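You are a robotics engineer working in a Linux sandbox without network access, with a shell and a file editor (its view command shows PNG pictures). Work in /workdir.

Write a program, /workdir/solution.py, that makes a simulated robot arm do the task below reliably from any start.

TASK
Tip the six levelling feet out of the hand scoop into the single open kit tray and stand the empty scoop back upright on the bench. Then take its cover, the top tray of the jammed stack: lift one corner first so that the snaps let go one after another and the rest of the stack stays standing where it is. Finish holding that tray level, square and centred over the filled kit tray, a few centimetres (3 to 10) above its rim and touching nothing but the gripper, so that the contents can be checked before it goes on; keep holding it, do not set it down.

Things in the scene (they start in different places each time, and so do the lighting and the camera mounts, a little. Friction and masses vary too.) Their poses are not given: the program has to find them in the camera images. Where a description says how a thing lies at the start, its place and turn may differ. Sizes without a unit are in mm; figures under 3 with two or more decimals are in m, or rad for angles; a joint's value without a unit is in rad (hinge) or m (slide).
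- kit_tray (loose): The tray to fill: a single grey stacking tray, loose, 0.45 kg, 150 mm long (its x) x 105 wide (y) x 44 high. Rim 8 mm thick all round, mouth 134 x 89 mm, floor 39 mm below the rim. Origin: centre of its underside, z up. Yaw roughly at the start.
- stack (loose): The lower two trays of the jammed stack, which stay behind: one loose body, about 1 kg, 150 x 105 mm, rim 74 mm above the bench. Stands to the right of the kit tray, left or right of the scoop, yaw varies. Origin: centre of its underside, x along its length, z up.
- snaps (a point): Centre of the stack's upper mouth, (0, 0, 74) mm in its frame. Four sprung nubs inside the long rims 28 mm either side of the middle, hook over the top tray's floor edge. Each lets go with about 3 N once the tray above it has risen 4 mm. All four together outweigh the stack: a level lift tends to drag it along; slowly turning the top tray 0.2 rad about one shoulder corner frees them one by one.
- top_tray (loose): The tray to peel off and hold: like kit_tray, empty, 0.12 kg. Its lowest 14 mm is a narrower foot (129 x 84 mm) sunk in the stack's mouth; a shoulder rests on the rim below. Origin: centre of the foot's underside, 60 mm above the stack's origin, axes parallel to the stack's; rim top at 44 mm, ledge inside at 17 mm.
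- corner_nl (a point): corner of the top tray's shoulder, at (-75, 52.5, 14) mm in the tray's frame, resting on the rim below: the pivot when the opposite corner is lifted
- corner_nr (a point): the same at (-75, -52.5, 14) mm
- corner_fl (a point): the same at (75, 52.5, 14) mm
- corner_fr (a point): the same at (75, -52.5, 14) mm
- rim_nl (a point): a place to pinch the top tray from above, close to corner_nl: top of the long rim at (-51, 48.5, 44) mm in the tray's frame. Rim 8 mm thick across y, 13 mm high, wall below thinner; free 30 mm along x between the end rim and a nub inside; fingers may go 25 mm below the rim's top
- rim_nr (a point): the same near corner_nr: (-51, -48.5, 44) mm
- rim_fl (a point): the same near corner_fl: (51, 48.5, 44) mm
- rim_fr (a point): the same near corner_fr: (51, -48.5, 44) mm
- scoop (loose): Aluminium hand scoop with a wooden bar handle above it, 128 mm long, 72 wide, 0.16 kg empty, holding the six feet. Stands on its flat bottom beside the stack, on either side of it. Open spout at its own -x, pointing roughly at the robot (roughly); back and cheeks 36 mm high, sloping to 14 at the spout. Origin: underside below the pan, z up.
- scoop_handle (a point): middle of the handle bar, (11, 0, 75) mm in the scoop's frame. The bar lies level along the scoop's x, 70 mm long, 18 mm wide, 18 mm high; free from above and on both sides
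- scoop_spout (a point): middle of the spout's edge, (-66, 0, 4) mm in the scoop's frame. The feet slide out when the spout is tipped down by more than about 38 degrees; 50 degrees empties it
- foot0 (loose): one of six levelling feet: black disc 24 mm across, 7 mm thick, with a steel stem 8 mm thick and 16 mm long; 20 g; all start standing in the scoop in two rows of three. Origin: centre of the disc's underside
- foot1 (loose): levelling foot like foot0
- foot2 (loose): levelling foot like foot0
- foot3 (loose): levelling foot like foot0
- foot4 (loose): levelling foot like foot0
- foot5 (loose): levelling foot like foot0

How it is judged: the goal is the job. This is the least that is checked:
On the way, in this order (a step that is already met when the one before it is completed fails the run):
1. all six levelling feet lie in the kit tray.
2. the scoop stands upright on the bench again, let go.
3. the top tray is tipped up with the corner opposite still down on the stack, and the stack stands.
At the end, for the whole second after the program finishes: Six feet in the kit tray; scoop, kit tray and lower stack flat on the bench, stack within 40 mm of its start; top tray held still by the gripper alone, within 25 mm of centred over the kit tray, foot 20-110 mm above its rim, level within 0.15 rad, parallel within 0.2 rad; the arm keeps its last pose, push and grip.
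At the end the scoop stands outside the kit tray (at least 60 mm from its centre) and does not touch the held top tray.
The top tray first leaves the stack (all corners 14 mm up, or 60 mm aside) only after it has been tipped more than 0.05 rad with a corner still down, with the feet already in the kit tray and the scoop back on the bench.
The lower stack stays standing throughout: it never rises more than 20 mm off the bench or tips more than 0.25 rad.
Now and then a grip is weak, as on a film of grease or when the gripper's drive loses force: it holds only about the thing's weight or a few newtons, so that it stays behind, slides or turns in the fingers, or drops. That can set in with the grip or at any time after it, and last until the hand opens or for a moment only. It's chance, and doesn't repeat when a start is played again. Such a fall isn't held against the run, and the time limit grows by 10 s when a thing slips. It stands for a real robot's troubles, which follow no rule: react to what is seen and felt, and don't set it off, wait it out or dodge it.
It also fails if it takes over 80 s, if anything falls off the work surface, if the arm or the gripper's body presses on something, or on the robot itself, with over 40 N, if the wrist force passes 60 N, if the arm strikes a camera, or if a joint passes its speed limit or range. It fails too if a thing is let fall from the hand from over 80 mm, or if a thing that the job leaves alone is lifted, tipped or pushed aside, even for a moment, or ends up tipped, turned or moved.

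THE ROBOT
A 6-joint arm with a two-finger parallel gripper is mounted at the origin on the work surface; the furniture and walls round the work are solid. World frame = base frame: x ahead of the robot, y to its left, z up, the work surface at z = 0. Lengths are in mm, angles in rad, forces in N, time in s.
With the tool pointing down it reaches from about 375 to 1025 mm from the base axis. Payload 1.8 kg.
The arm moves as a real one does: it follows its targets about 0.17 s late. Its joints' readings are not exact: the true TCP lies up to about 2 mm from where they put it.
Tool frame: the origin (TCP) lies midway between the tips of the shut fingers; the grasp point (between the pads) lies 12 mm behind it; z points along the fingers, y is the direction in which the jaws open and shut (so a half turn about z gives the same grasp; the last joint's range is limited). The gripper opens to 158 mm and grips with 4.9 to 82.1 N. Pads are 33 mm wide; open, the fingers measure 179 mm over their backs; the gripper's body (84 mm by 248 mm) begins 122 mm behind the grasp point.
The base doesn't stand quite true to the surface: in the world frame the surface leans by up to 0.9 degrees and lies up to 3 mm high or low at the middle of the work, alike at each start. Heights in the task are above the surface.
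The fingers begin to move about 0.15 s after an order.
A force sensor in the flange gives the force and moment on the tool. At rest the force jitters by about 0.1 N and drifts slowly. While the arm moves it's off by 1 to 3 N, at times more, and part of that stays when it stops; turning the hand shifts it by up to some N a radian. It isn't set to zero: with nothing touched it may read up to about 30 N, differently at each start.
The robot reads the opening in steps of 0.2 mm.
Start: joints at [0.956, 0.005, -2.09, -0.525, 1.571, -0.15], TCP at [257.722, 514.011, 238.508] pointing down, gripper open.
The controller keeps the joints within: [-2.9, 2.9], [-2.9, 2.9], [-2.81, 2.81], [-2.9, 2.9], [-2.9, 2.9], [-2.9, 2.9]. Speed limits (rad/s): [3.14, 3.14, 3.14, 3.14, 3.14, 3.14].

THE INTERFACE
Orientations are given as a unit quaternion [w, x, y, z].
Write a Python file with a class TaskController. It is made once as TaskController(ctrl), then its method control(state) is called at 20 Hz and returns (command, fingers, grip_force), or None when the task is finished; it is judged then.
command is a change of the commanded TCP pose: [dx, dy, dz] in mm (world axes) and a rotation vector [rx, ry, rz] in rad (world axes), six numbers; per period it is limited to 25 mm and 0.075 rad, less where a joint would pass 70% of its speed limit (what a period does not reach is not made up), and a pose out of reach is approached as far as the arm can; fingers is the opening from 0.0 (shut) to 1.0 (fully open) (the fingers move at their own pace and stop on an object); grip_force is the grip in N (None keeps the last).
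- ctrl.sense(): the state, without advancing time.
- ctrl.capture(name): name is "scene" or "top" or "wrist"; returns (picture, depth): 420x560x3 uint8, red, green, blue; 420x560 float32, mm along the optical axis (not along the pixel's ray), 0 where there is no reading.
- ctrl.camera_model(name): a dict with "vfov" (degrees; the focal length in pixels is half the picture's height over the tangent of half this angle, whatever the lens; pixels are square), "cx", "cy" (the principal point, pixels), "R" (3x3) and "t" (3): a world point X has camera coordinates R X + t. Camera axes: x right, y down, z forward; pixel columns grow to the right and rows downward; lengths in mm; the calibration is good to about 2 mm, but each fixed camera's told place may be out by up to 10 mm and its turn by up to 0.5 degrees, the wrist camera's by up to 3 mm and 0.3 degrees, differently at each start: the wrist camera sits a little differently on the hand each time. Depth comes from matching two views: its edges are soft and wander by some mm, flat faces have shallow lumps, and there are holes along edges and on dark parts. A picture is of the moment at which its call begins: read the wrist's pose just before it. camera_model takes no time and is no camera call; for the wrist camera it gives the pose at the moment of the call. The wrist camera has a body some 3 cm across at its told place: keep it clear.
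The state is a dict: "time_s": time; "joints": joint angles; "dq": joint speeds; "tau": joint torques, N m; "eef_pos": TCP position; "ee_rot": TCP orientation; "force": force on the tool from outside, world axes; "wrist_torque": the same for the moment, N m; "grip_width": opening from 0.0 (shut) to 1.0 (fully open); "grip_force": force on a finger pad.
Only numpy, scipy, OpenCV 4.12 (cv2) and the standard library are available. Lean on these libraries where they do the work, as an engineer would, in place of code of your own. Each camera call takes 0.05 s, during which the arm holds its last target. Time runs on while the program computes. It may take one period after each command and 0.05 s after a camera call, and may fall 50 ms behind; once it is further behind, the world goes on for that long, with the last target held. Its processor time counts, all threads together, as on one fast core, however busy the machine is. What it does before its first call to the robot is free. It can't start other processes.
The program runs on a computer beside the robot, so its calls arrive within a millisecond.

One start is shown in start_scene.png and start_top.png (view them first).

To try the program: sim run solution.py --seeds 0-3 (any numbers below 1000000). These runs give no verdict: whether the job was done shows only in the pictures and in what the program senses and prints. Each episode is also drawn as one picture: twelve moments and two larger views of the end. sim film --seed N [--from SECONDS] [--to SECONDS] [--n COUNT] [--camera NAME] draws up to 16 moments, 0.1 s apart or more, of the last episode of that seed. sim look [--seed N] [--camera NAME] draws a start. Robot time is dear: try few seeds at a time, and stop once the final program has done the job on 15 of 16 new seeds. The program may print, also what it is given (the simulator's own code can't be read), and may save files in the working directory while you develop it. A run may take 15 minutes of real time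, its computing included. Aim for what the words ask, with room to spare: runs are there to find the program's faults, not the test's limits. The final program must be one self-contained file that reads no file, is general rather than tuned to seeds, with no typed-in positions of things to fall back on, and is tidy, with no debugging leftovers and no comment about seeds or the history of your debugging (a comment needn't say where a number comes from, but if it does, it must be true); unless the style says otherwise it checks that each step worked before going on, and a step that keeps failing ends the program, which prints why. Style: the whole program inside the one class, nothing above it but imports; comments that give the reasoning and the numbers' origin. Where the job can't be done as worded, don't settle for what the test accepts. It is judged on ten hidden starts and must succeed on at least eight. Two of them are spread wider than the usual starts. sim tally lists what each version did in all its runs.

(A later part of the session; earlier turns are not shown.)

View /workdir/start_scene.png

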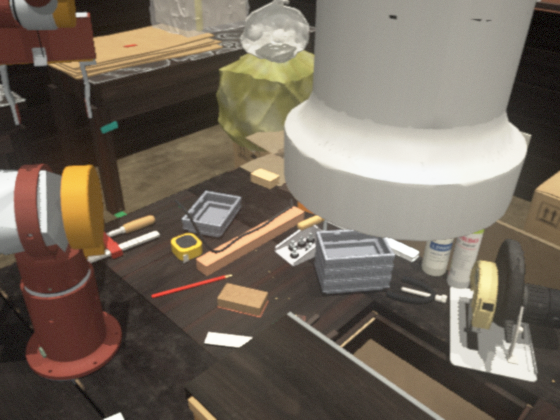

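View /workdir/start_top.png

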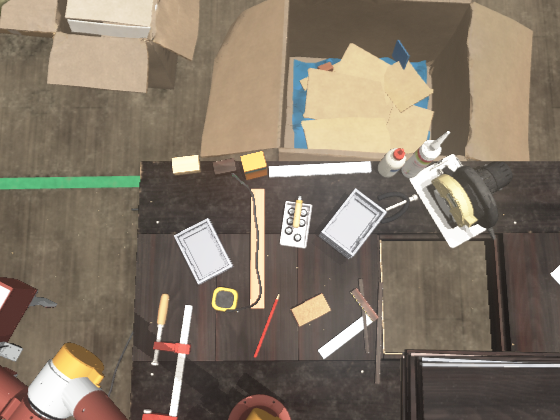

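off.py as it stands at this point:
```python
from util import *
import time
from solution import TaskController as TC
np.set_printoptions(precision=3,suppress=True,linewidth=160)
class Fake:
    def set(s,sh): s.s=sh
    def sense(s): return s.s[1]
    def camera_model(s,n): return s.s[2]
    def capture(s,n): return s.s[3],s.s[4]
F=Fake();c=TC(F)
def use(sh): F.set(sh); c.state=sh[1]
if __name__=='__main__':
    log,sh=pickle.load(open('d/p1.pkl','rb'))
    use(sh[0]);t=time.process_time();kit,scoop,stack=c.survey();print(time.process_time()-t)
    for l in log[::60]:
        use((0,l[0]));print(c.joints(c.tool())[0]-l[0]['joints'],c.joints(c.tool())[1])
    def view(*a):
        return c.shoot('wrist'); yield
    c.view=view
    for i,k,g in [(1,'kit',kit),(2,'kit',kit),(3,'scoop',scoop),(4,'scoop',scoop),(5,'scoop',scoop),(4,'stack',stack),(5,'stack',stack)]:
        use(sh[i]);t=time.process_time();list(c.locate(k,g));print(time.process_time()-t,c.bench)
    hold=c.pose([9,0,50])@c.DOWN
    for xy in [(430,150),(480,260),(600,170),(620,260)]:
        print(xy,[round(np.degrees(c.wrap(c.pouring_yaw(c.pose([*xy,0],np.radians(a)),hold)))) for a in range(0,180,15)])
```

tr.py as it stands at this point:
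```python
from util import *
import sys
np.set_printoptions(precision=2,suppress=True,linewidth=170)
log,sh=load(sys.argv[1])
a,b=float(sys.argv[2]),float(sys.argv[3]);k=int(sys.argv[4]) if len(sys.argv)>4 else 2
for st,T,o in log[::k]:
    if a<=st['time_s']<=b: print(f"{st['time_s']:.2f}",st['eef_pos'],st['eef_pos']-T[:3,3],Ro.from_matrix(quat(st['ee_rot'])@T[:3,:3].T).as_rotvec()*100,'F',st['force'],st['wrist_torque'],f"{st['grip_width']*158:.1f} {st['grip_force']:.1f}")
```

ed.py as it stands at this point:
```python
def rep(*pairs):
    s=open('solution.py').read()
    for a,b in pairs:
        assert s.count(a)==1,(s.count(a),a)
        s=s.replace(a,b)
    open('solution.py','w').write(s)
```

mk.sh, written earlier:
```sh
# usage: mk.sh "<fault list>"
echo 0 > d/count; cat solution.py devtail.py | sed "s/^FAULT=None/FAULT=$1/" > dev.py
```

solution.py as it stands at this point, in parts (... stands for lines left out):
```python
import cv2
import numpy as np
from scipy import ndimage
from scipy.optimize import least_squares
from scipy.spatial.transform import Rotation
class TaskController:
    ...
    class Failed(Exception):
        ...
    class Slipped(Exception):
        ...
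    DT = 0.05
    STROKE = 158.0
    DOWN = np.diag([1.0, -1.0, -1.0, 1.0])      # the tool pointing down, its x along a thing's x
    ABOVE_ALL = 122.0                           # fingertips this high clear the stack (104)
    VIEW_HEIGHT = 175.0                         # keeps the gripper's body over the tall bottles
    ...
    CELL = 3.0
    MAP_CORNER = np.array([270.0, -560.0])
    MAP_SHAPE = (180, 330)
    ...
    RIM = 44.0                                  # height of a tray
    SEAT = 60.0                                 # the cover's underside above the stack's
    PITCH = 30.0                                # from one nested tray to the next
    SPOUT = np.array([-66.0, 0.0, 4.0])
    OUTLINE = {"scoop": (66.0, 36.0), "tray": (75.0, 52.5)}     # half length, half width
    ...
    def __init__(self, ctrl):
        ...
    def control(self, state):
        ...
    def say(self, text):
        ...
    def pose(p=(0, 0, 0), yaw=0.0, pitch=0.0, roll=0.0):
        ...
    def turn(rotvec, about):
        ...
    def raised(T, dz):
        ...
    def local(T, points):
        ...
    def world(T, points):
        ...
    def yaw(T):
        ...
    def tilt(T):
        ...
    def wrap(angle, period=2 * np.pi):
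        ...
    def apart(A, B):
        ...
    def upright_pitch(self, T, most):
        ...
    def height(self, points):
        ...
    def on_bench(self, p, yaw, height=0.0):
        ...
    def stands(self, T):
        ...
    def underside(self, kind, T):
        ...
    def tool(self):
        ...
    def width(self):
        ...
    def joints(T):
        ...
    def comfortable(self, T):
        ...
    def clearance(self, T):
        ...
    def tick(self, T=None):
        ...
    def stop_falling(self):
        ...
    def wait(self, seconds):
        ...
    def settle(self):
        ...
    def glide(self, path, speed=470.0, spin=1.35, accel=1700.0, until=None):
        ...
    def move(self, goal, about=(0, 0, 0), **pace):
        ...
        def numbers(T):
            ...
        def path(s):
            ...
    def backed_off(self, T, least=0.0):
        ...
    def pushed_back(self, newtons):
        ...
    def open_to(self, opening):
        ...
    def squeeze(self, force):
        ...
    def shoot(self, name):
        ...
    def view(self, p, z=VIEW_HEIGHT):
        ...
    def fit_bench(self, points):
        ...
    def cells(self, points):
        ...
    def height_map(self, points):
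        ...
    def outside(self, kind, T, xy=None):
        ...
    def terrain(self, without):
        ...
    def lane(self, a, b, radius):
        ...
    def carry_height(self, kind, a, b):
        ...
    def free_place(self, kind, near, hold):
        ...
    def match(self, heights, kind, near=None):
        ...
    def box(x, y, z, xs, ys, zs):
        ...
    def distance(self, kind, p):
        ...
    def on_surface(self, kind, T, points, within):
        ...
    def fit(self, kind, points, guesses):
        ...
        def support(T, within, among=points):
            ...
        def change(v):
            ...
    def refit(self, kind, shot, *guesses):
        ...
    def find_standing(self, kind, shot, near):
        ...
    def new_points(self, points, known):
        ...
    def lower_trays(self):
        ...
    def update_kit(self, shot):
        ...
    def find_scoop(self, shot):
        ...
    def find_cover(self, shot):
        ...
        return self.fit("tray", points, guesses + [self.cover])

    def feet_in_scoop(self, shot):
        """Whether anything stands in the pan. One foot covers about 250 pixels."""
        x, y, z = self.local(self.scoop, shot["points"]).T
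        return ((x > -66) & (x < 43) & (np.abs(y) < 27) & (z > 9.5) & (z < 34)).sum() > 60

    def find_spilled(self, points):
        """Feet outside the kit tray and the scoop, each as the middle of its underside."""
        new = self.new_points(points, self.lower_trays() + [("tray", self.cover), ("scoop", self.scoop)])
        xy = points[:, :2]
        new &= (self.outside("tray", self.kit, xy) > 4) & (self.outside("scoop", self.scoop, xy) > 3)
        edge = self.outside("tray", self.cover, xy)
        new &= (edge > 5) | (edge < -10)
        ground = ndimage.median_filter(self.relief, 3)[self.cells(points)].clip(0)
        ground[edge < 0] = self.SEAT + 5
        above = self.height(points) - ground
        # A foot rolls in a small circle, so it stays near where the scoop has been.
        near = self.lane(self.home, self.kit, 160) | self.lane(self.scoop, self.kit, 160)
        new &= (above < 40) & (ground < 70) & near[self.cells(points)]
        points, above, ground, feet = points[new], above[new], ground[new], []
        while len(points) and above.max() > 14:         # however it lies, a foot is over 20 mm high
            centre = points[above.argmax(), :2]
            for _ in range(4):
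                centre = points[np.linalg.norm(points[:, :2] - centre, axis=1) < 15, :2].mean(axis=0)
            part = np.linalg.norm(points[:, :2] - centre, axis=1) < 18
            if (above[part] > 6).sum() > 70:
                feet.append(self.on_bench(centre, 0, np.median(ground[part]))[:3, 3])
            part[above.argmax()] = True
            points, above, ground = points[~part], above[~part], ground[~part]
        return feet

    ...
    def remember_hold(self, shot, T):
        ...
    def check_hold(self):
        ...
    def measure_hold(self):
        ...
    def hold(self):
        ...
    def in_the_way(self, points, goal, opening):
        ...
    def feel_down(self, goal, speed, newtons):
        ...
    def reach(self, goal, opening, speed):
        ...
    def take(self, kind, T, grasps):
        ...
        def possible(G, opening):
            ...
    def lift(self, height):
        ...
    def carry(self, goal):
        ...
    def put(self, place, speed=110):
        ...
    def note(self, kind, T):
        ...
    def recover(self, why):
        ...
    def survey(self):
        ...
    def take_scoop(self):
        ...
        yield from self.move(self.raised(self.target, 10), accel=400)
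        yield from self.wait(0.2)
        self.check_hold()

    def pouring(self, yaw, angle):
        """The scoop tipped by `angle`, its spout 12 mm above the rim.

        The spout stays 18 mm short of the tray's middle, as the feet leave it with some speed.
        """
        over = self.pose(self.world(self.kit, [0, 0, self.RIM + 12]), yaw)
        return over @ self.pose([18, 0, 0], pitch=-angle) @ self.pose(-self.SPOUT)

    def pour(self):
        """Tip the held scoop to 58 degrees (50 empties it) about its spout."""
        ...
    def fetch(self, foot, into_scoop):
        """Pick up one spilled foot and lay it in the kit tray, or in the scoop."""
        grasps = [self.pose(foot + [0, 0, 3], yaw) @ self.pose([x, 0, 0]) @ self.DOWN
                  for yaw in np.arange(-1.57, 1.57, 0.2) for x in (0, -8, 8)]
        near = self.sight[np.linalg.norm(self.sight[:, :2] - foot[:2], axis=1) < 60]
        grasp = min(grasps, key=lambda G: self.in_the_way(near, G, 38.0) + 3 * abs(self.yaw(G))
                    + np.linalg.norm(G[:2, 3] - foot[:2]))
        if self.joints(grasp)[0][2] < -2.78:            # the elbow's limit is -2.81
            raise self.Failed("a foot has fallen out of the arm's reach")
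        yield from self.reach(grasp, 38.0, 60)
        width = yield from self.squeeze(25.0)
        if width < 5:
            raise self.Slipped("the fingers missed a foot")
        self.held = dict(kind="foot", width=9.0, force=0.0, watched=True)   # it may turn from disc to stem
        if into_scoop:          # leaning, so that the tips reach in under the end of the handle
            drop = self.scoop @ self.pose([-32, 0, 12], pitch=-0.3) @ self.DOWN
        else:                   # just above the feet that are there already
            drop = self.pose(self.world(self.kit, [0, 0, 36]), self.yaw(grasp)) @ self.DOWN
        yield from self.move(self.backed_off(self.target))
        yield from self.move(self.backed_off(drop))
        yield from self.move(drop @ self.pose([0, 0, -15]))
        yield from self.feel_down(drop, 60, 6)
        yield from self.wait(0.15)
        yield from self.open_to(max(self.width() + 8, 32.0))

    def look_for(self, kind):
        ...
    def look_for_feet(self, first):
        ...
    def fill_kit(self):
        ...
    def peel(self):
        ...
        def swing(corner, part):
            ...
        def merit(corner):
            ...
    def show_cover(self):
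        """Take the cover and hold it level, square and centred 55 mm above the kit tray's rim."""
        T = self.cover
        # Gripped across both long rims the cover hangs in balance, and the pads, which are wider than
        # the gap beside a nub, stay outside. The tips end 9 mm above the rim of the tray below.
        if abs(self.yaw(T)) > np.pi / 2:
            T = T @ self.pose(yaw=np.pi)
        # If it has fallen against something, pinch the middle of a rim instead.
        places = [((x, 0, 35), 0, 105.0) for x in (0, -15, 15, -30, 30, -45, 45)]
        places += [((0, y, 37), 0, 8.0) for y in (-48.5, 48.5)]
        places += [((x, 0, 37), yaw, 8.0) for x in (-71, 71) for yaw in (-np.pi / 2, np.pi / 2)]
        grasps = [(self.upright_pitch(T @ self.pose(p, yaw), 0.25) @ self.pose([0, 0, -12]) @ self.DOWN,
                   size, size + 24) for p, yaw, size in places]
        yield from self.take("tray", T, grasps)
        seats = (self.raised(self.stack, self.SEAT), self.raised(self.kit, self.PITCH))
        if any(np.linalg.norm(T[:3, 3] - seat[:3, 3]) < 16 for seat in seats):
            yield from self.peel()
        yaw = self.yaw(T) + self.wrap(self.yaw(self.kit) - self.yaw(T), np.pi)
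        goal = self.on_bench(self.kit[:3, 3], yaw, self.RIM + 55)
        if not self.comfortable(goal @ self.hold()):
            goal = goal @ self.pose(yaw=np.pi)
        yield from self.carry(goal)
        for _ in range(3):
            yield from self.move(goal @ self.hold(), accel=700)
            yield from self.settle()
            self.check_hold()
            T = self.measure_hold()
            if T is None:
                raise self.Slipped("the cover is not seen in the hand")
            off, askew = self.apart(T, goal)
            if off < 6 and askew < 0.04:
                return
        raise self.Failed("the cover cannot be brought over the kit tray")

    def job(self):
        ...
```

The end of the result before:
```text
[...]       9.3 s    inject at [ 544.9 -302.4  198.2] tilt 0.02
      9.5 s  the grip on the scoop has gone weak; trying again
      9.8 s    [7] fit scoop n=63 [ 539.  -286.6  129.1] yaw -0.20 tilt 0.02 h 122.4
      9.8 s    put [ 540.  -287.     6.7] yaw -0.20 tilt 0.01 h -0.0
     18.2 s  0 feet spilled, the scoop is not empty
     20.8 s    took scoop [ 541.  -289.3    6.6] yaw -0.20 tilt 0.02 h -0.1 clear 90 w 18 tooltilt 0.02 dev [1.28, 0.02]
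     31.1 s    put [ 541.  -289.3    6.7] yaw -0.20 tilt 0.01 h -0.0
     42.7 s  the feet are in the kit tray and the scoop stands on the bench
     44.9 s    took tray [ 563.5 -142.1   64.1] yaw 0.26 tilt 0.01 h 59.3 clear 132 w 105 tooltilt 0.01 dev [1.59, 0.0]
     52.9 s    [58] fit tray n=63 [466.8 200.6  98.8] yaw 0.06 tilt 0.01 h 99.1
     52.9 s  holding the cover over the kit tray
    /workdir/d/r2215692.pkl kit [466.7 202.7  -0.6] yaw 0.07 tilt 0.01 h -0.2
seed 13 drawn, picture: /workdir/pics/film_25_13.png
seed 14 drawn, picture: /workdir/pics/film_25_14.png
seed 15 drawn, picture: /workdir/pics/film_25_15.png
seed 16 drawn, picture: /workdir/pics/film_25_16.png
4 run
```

```bash
cd /workdir; cat > t4.py <<'E'
from off import *
import os
fs=sorted(glob.glob('d/r22[01]*.pkl'))
ims=[]
for f in fs:
    log,sh=load(f)
    print(f,[(round(l[0]['time_s'],2),l[0]['eef_pos'].round(1).tolist()) for l in log[:2]])
    c.held=None
    use(sh[1]);p=c.shoot('wrist');c.fit_bench(p['points'])
    tp=p['tool'][:3,3]
    k=[s for s in sh[3:] if s[0]=='wrist' and s[1]['grip_width']>.99 and np.linalg.norm(s[1]['eef_pos']-tp)<30]
    if k:
        im=k[0][3][90:270,190:370,::-1].copy();cv2.putText(im,f[5:10],(0,12),0,.45,(0,255,255));ims.append(cv2.resize(im,None,fx=1.5,fy=1.5))
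while len(ims)%6: ims.append(ims[0]*0)
cv2.imwrite('m.png',np.vstack([np.hstack(ims[i:i+6]) for i in range(0,len(ims),6)]))
E
python3 t4.py; python3 tr.py d/r2216152.pkl 3.6 7 3 | cut -c1-75; sim film --seed 14 --from 13.6 --to 16.6 --n 12 --camera top
```

View /workdir/m.png

```text
d/r2201787.pkl [(0.0, [256.6, 512.2, 237.0]), (1.45, [256.6, 512.3, 237.2])]
d/r2201851.pkl [(0.0, [256.6, 512.2, 237.0]), (1.35, [256.6, 512.3, 237.2])]
d/r2204383.pkl [(0.0, [256.6, 512.2, 237.0]), (1.22, [256.6, 512.3, 237.2])]
d/r2204556.pkl [(0.0, [256.6, 512.2, 237.0]), (1.1, [256.6, 512.3, 237.2])]
d/r2204665.pkl [(0.0, [256.6, 512.2, 237.1]), (1.16, [256.6, 512.3, 237.2])]
d/r2208184.pkl [(0.0, [256.6, 512.2, 237.0]), (1.82, [256.6, 512.3, 237.2])]
d/r2209485.pkl [(0.0, [256.6, 512.2, 237.1]), (1.28, [256.6, 512.3, 237.2])]
d/r2209963.pkl [(0.0, [256.6, 512.2, 237.1]), (1.07, [256.6, 512.3, 237.2])]
d/r2210941.pkl [(0.0, [256.6, 512.2, 237.1]), (0.93, [256.6, 512.3, 237.2])]
d/r2212179.pkl [(0.0, [256.6, 512.2, 237.0]), (1.15, [256.6, 512.3, 237.2])]
d/r2212601.pkl [(0.0, [256.6, 512.2, 237.0]), (1.13, [256.6, 512.3, 237.2])]
d/r2212739.pkl [(0.0, [256.6, 512.2, 237.1]), (1.67, [256.6, 512.3, 237.2])]
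d/r2212757.pkl [(0.0, [256.6, 512.2, 237.0]), (1.13, [256.6, 512.3, 237.2])]
d/r2214087.pkl [(0.0, [256.6, 512.2, 237.0]), (0.91, [256.6, 512.3, 237.2])]
d/r2215308.pkl [(0.0, [256.6, 512.2, 237.0]), (1.57, [256.6, 512.3, 237.2])]
d/r2215372.pkl [(0.0, [256.6, 512.2, 237.1]), (1.61, [256.6, 512.3, 237.2])]
d/r2215692.pkl [(0.0, [256.6, 512.2, 237.0]), (0.97, [256.6, 512.3, 237.2])]
d/r2216152.pkl [(0.0, [256.6, 512.2, 237.0]), (0.91, [256.6, 512.3, 237.2])]
3.61 [514.96 -58.61 176.54] [ 7.82 92.45  0.99] [-0.37 -0.44 -0.23] F [-2.0
3.76 [ 510.11 -125.88  175.88] [ 5.45 82.1   0.6 ] [-0.4  -0.33 -0.34] F [-
3.91 [ 507.53 -186.94  175.99] [ 4.63 61.43  0.89] [-0.47 -0.39 -0.46] F [-
4.06 [ 505.44 -234.45  176.  ] [ 3.38 33.24  0.99] [-0.59 -0.49 -0.59] F [-
4.21 [ 504.03 -262.54  175.9 ] [2.03 6.46 0.9 ] [-0.64 -0.49 -0.62] F [-1.5
4.36 [ 502.94 -268.99  174.75] [ 0.94  0.01 -0.25] [-0.3  -0.13 -0.35] F [-
4.66 [ 503.15 -269.49  174.69] [-3.06  0.11  4.3 ] [ 0.14  0.1  -1.82] F [-
4.81 [ 503.8  -269.78  172.07] [-15.93   0.49  20.07] [ 0.69  0.53 -8.84] F
4.96 [ 512.45 -272.82  158.13] [-20.79  -1.87  24.52] [  0.9    0.61 -11.54
5.11 [ 524.68 -273.09  138.06] [-11.74  -1.98   8.8 ] [ 1.05  0.78 -5.78] F
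5.26 [ 531.34 -273.18  127.84] [-5.09 -2.06 -0.93] [ 0.83  0.8  -1.65] F [-
5.41 [ 535.49 -273.18  129.11] [-0.98 -1.99  7.44] [ 0.24  0.12 -0.48] F [-
5.56 [ 538.42 -273.62  126.74] [ 1.86 -2.28 19.02] [-0.12 -0.32 -0.12] F [-
5.71 [ 539.27 -273.65  115.44] [ 2.61 -2.14 25.15] [-0.19 -0.39 -0.01] F [-
5.86 [ 537.37 -272.25   96.82] [ 0.62 -0.57 23.25] [0.13 0.07 0.02] F [-1.6
6.01 [ 537.37 -272.28   79.55] [ 0.55 -0.47 17.95] [0.17 0.13 0.03] F [-1.3
6.16 [ 536.95 -272.     65.39] [ 0.09 -0.14  8.13] [0.24 0.22 0.04] F [-1.2
6.31 [ 536.83 -271.93   58.28] [-0.03 -0.07  1.01] [0.23 0.21 0.04] F [-1.0
6.46 [ 537.38 -272.39   57.71] [ 0.53 -0.53  0.45] [0.07 0.04 0.05] F [-0.9
6.61 [ 537.28 -272.33   57.6 ] [ 0.42 -0.47  0.33] [0.06 0.04 0.05] F [-0.9
6.76 [ 537.12 -272.44   57.47] [ 0.27 -0.58  0.2 ] [0.08 0.05 0.02] F [-0.8
6.91 [ 537.16 -272.45   57.46] [ 0.31 -0.59 -0.19] [0.04 0.06 0.04] F [-0.7
picture: /workdir/pics/part_3_14.png
```

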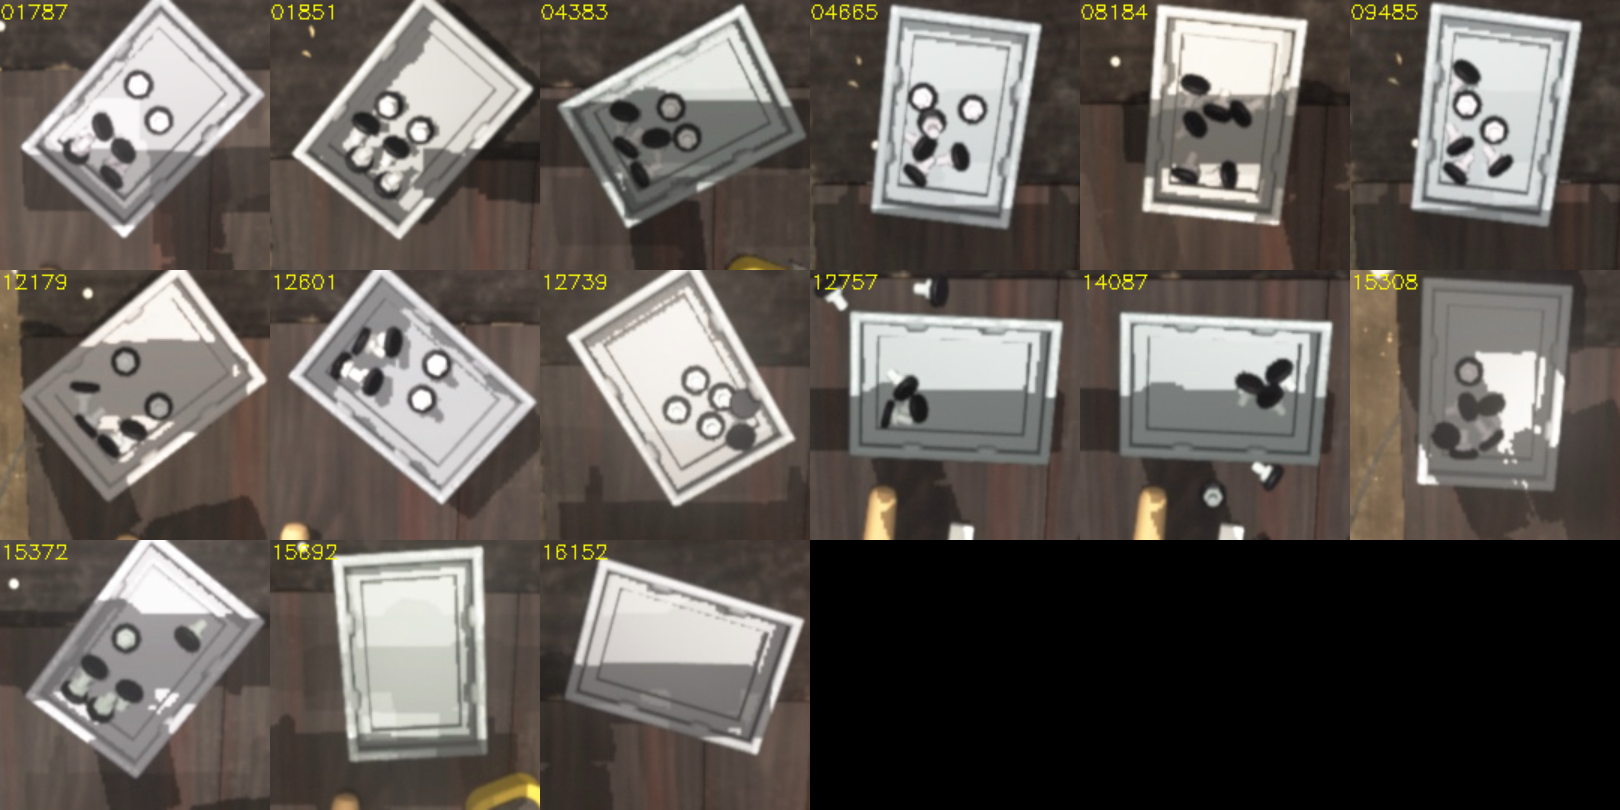

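```bash
cd /workdir; cat > e5.py <<'E'
from ed import rep
s=open('solution.py').read()
def block(a,b): return s[s.index(a):s.index(b)]
rep(
("""        The spout stays 18 mm short of the tray's middle, as the feet leave it with some speed.
""","""        The feet leave with some speed, so the spout stays short of the tray's middle, by about half
        the way to the wall behind it.
"""),
("""        over = self.pose(self.world(self.kit, [0, 0, self.RIM + 12]), yaw)
        return over @ self.pose([18, 0, 0], pitch=-angle) @ self.pose(-self.SPOUT)
""","""        heading = yaw - self.yaw(self.kit)
        spout = self.world(self.kit, [32 * np.cos(heading), 19 * np.sin(heading), self.RIM + 12])
        return self.pose(spout, yaw, -angle) @ self.pose(-self.SPOUT)
"""),
(block("        grasps = [self.pose(foot","        yield from self.reach(grasp, 38.0"),'''        near = self.sight[np.linalg.norm(self.sight[:, :2] - foot[:2], axis=1) < 60]
        upright = [self.pose(foot + [0, 0, 3], yaw) @ self.pose([x, 0, 0]) @ self.DOWN
                   for yaw in np.arange(-1.57, 1.57, 0.2) for x in (0, -8, 8)]
        # Close to the base the hand has to lean, which dips one corner of each pad by 6 mm.
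        leaning = [self.pose(foot + [0, 0, 8], np.arctan2(foot[1], foot[0]) + yaw, 0.35)
                   @ self.pose([-6, 0, 0]) @ self.DOWN for yaw in (-0.6, -0.3, 0, 0.3, 0.6)]
        grasps = [G for G in upright if self.comfortable(G)] or [G for G in leaning if self.comfortable(G)]
        if not grasps:
            raise self.Failed("a foot has fallen out of the arm's reach")
        grasp = min(grasps, key=lambda G: self.in_the_way(near, G, 38.0) + 3 * abs(self.yaw(G))
                    + np.linalg.norm(G[:2, 3] - foot[:2]))
'''),
("""            if off < 6 and askew < 0.04:
                return
""","""            if off < 6 and askew < 0.04:
                yield from self.tick()                  # a last feel of the grip
                return
"""),
("""    def find_spilled(self, points):""","""    def feet_in_kit(self, shot):
        \"\"\"A rough count of the feet in the kit tray, from the volume above its floor and ledge.\"\"\"
        p = self.local(self.kit, shot["points"])
        edge = (np.abs(p[:, :2]) - self.OUTLINE["tray"]).max(1)
        inside = (edge < -11) & (p[:, 2] < 50)
        p, edge = p[inside], edge[inside]
        above = p[:, 2] - np.where(edge < -17, 5, 17)
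        heights = np.zeros((64, 44))                    # cells of 2 mm
        np.maximum.at(heights, tuple((p[:, :2] / 2 + [32, 22]).astype(int).T), np.where(above > 3.5, above, 0))
        return 4 * heights.sum() / 6000

    def find_spilled(self, points):"""),
)
E
python3 e5.py; cat > t5.py <<'E'
from off import *
for f in sorted(glob.glob('d/r22[01]*.pkl')):
    log,sh=load(f)
    c.held=None
    use(sh[1]);p=c.shoot('wrist');c.fit_bench(p['points']);tp=p['tool'][:3,3]
    g,_=c.match(c.height_map(p['points']),'kit')
    out=[]
    for s in [s for s in sh[1:] if s[0]=='wrist' and s[1]['grip_width']>.99 and np.linalg.norm(s[1]['eef_pos']-tp)<30]:
        use(s);p=c.shoot('wrist');c.kit=c.find_standing('kit',p,g);out.append(round(float(c.feet_in_kit(p)),2))
    print(f,out)
E
python3 t5.py;  sh mk.sh "[('spill',42,0,0),('peeled',1.3,.1,.6),('over_tray',0,.5,6),('peeled',1.7,.5,6)]"; sim run dev.py --seeds 17-20
```

```text
d/r2201787.pkl [0.19, 5.35]
d/r2201851.pkl [0.1, 5.69]
d/r2204383.pkl [0.09, 4.85]
d/r2204556.pkl [0.01]
d/r2204665.pkl [0.12, 5.47]
d/r2208184.pkl [0.03, 5.36]
d/r2209485.pkl [0.1, 4.9]
d/r2209963.pkl [0.14]
d/r2210941.pkl [0.11]
d/r2212179.pkl [0.04, 5.22]
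d/r2212601.pkl [0.09, 5.54]
d/r2212739.pkl [0.17, 4.97]
d/r2212757.pkl [0.14, 2.79, 4.99]
d/r2214087.pkl [0.13, 2.72]
d/r2215308.pkl [0.06, 5.75]
d/r2215372.pkl [0.09, 5.52]
d/r2215692.pkl [0.1, 0.21, 5.42]
d/r2216152.pkl [0.11, 0.13, 5.16]
seed 17: ran (56.13 s, 1.68 s of it while the program computed)
  peaks (forces smoothed over 0.04 s; joint_speed as a share of its limit): {'wrist_N': 15.31, 'joint_speed': 0.43}
  printed:
      2.7 s  FAULT ('peeled', 1.7, 0.5, 6)
      7.1 s    took scoop [ 558.6 -305.7    6.4] yaw 0.05 tilt 0.02 h -0.1 clear 59 w 18 tooltilt 0.02 dev [1.88, 0.02]
     17.1 s    put [ 558.6 -305.7    6.5] yaw 0.05 tilt 0.02 h 0.0
     24.2 s    [30] fit tray n=1 None
     24.2 s    [30] fit scoop n=90 [ 557.6 -314.6   12.6] yaw 0.07 tilt 0.20 h 6.0
     24.2 s  the scoop has fallen; standing it up
     27.8 s    took scoop [ 557.6 -314.6   12.6] yaw 0.07 tilt 0.20 h 6.0 clear 66 w 18 tooltilt 0.20 dev [0.84, 0.02]
     28.5 s    put [ 558.  -302.     6.4] yaw 0.05 tilt 0.02 h 0.0
     36.6 s  the feet are in the kit tray and the scoop stands on the bench
     40.0 s    took tray [ 495.5 -127.9   63.4] yaw -1.46 tilt 0.02 h 59.7 clear 192 w 105 tooltilt 0.02 dev [1.39, 0.01]
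     46.7 s    inject at [516.4  17.1 161.6] tilt 0.11
     46.9 s  the grip on the tray has gone weak; trying again
     47.2 s    [51] fit tray n=63 None
     49.1 s    [52] fit tray n=33 [549.   29.   31.9] yaw 2.77 tilt 0.02 h 30.1
     51.6 s    took tray [549.   29.   31.9] yaw -0.37 tilt 0.02 h 30.1 clear 201 w 105 tooltilt 0.02 dev [0.77, 0.0]
     54.4 s    [58] fit tray n=63 [545.1 154.9 100.3] yaw -0.00 tilt 0.02 h 100.2
     54.6 s  holding the cover over the kit tray
    /workdir/d/r2218304.pkl kit [543.5 156.3  -0. ] yaw 0.00 tilt 0.01 h -0.1
seed 18: stopped at 80.00 s: out of time (80.0 s, 1.85 s of it while the program computed)
  peaks (forces smoothed over 0.04 s; joint_speed as a share of its limit): {'wrist_N': 15.02, 'joint_speed': 0.46}
  printed:
      2.8 s  FAULT ('spill', 42, 0, 0)
      7.2 s    took scoop [ 529.5 -303.1    7. ] yaw 0.13 tilt 0.02 h -0.1 clear 73 w 18 tooltilt 0.02 dev [1.25, 0.02]
     18.5 s    put [ 529.5 -303.1    7. ] yaw 0.13 tilt 0.01 h -0.0
     30.7 s    [36] spilled [[419.0, 138.0, 1.0], [437.0, 172.0, 1.0]]
     30.7 s  2 feet spilled, the scoop is empty
     30.7 s    fetch [437.  171.7   1. ] False
     33.7 s  the fingers met something on the way down; trying again
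     39.8 s    [39] spilled [[420.0, 136.0, 1.0], [437.0, 171.0, 1.0]]
     39.8 s  2 feet spilled, the scoop is empty
     39.8 s    fetch [437.1 171.4   1. ] False
     42.9 s  the fingers met something on the way down; trying again
     48.9 s    [42] spilled [[420.0, 136.0, 1.0], [437.0, 172.0, 1.0]]
     48.9 s  2 feet spilled, the scoop is empty
     48.9 s    fetch [437.3 171.9   1. ] False
     55.0 s    fetch [420.1 136.3   1.3] True
     65.1 s    took scoop [ 529.6 -305.3    6.6] yaw 0.13 tilt 0.01 h -0.5 clear 72 w 18 tooltilt 0.01 dev [1.77, 0.01]
     76.3 s    put [ 529.6 -305.3    7. ] yaw 0.13 tilt 0.01 h -0.0
    /workdir/d/r2218738.pkl kit [505.3 163.5   0.4] yaw 1.28 tilt 0.02 h -0.3
seed 19: ran (53.94 s, 1.69 s of it while the program computed)
  peaks (forces smoothed over 0.04 s; joint_speed as a share of its limit): {'wrist_N': 8.13, 'joint_speed': 0.44}
  printed:
      2.6 s  FAULT ('over_tray', 0, 0.5, 6)
      7.0 s    took scoop [ 559.2 -242.6    3. ] yaw 0.12 tilt 0.02 h 0.2 clear 75 w 17 tooltilt 0.02 dev [1.14, 0.01]
     18.3 s    put [ 559.2 -242.6    2.8] yaw 0.12 tilt 0.02 h 0.0
     30.6 s  the feet are in the kit tray and the scoop stands on the bench
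     32.6 s    took tray [ 515.1 -108.1   60.8] yaw 0.00 tilt 0.01 h 60.0 clear 194 w 105 tooltilt 0.01 dev [0.96, 0.0]
     40.3 s    inject at [480.1 229.9 119. ] tilt 0.02
     40.5 s  the grip on the tray has gone weak; trying again
     40.8 s    [49] fit tray n=63 None
     42.7 s    [50] fit tray n=33 [477.7 236.3  32.6] yaw 0.36 tilt 0.14 h 36.6
     46.3 s    took tray [477.7 236.3  32.6] yaw 0.36 tilt 0.14 h 36.6 clear 192 w 105 tooltilt 0.14 dev [1.12, 0.0]
     52.1 s    [61] fit tray n=63 [478.4 237.8  94.5] yaw 0.37 tilt 0.02 h 98.5
     52.5 s  holding the cover over the kit tray
    /workdir/d/r2218468.pkl kit [479.7 237.4  -4. ] yaw 0.37 tilt 0.01 h -0.1
seed 20: ran (48.43 s, 1.82 s of it while the program computed)
  peaks (forces smoothed over 0.04 s; joint_speed as a share of its limit): {'wrist_N': 10.21, 'joint_speed': 0.4}
  printed:
      2.9 s  FAULT ('peeled', 1.3, 0.1, 0.6)
      7.4 s    took scoop [ 510.5 -274.6    5.4] yaw -0.49 tilt 0.01 h 0.1 clear 122 w 18 tooltilt 0.01 dev [1.59, 0.01]
     17.0 s    put [ 510.5 -274.6    5.4] yaw -0.49 tilt 0.01 h 0.0
     27.5 s  the feet are in the kit tray and the scoop stands on the bench
     29.6 s    took tray [ 524.4 -130.4   63.2] yaw -0.00 tilt 0.01 h 59.6 clear 167 w 105 tooltilt 0.01 dev [1.71, 0.0]
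     36.0 s    inject at [508.5  10.  132.6] tilt 0.11
     36.2 s  the grip on the tray has gone weak; trying again
     36.5 s    [41] fit tray n=63 [503.   78.  105.6] yaw -0.45 tilt 0.05 h 104.7
     36.5 s    put [594.  262.   -1.2] yaw -0.10 tilt 0.01 h 0.0
     41.9 s    [46] fit tray n=33 [594.  261.3  -1.3] yaw 3.03 tilt 0.01 h -0.1
     44.3 s    took tray [594.  261.3  -1.3] yaw -0.11 tilt 0.01 h -0.1 clear 482 w 105 tooltilt 0.01 dev [1.87, 0.01]
     46.6 s    [52] fit tray n=63 [497.5 142.3 100.5] yaw -0.60 tilt 0.01 h 100.5
     46.9 s  holding the cover over the kit tray
    /workdir/d/r2218199.pkl kit [497.1 141.7  -0.4] yaw -0.60 tilt 0.01 h -0.4
seed 17 drawn, picture: /workdir/pics/film_29_17.png
seed 18 drawn, picture: /workdir/pics/film_29_18.png
seed 19 drawn, picture: /workdir/pics/film_29_19.png
seed 20 drawn, picture: /workdir/pics/film_29_20.png
4 run
```

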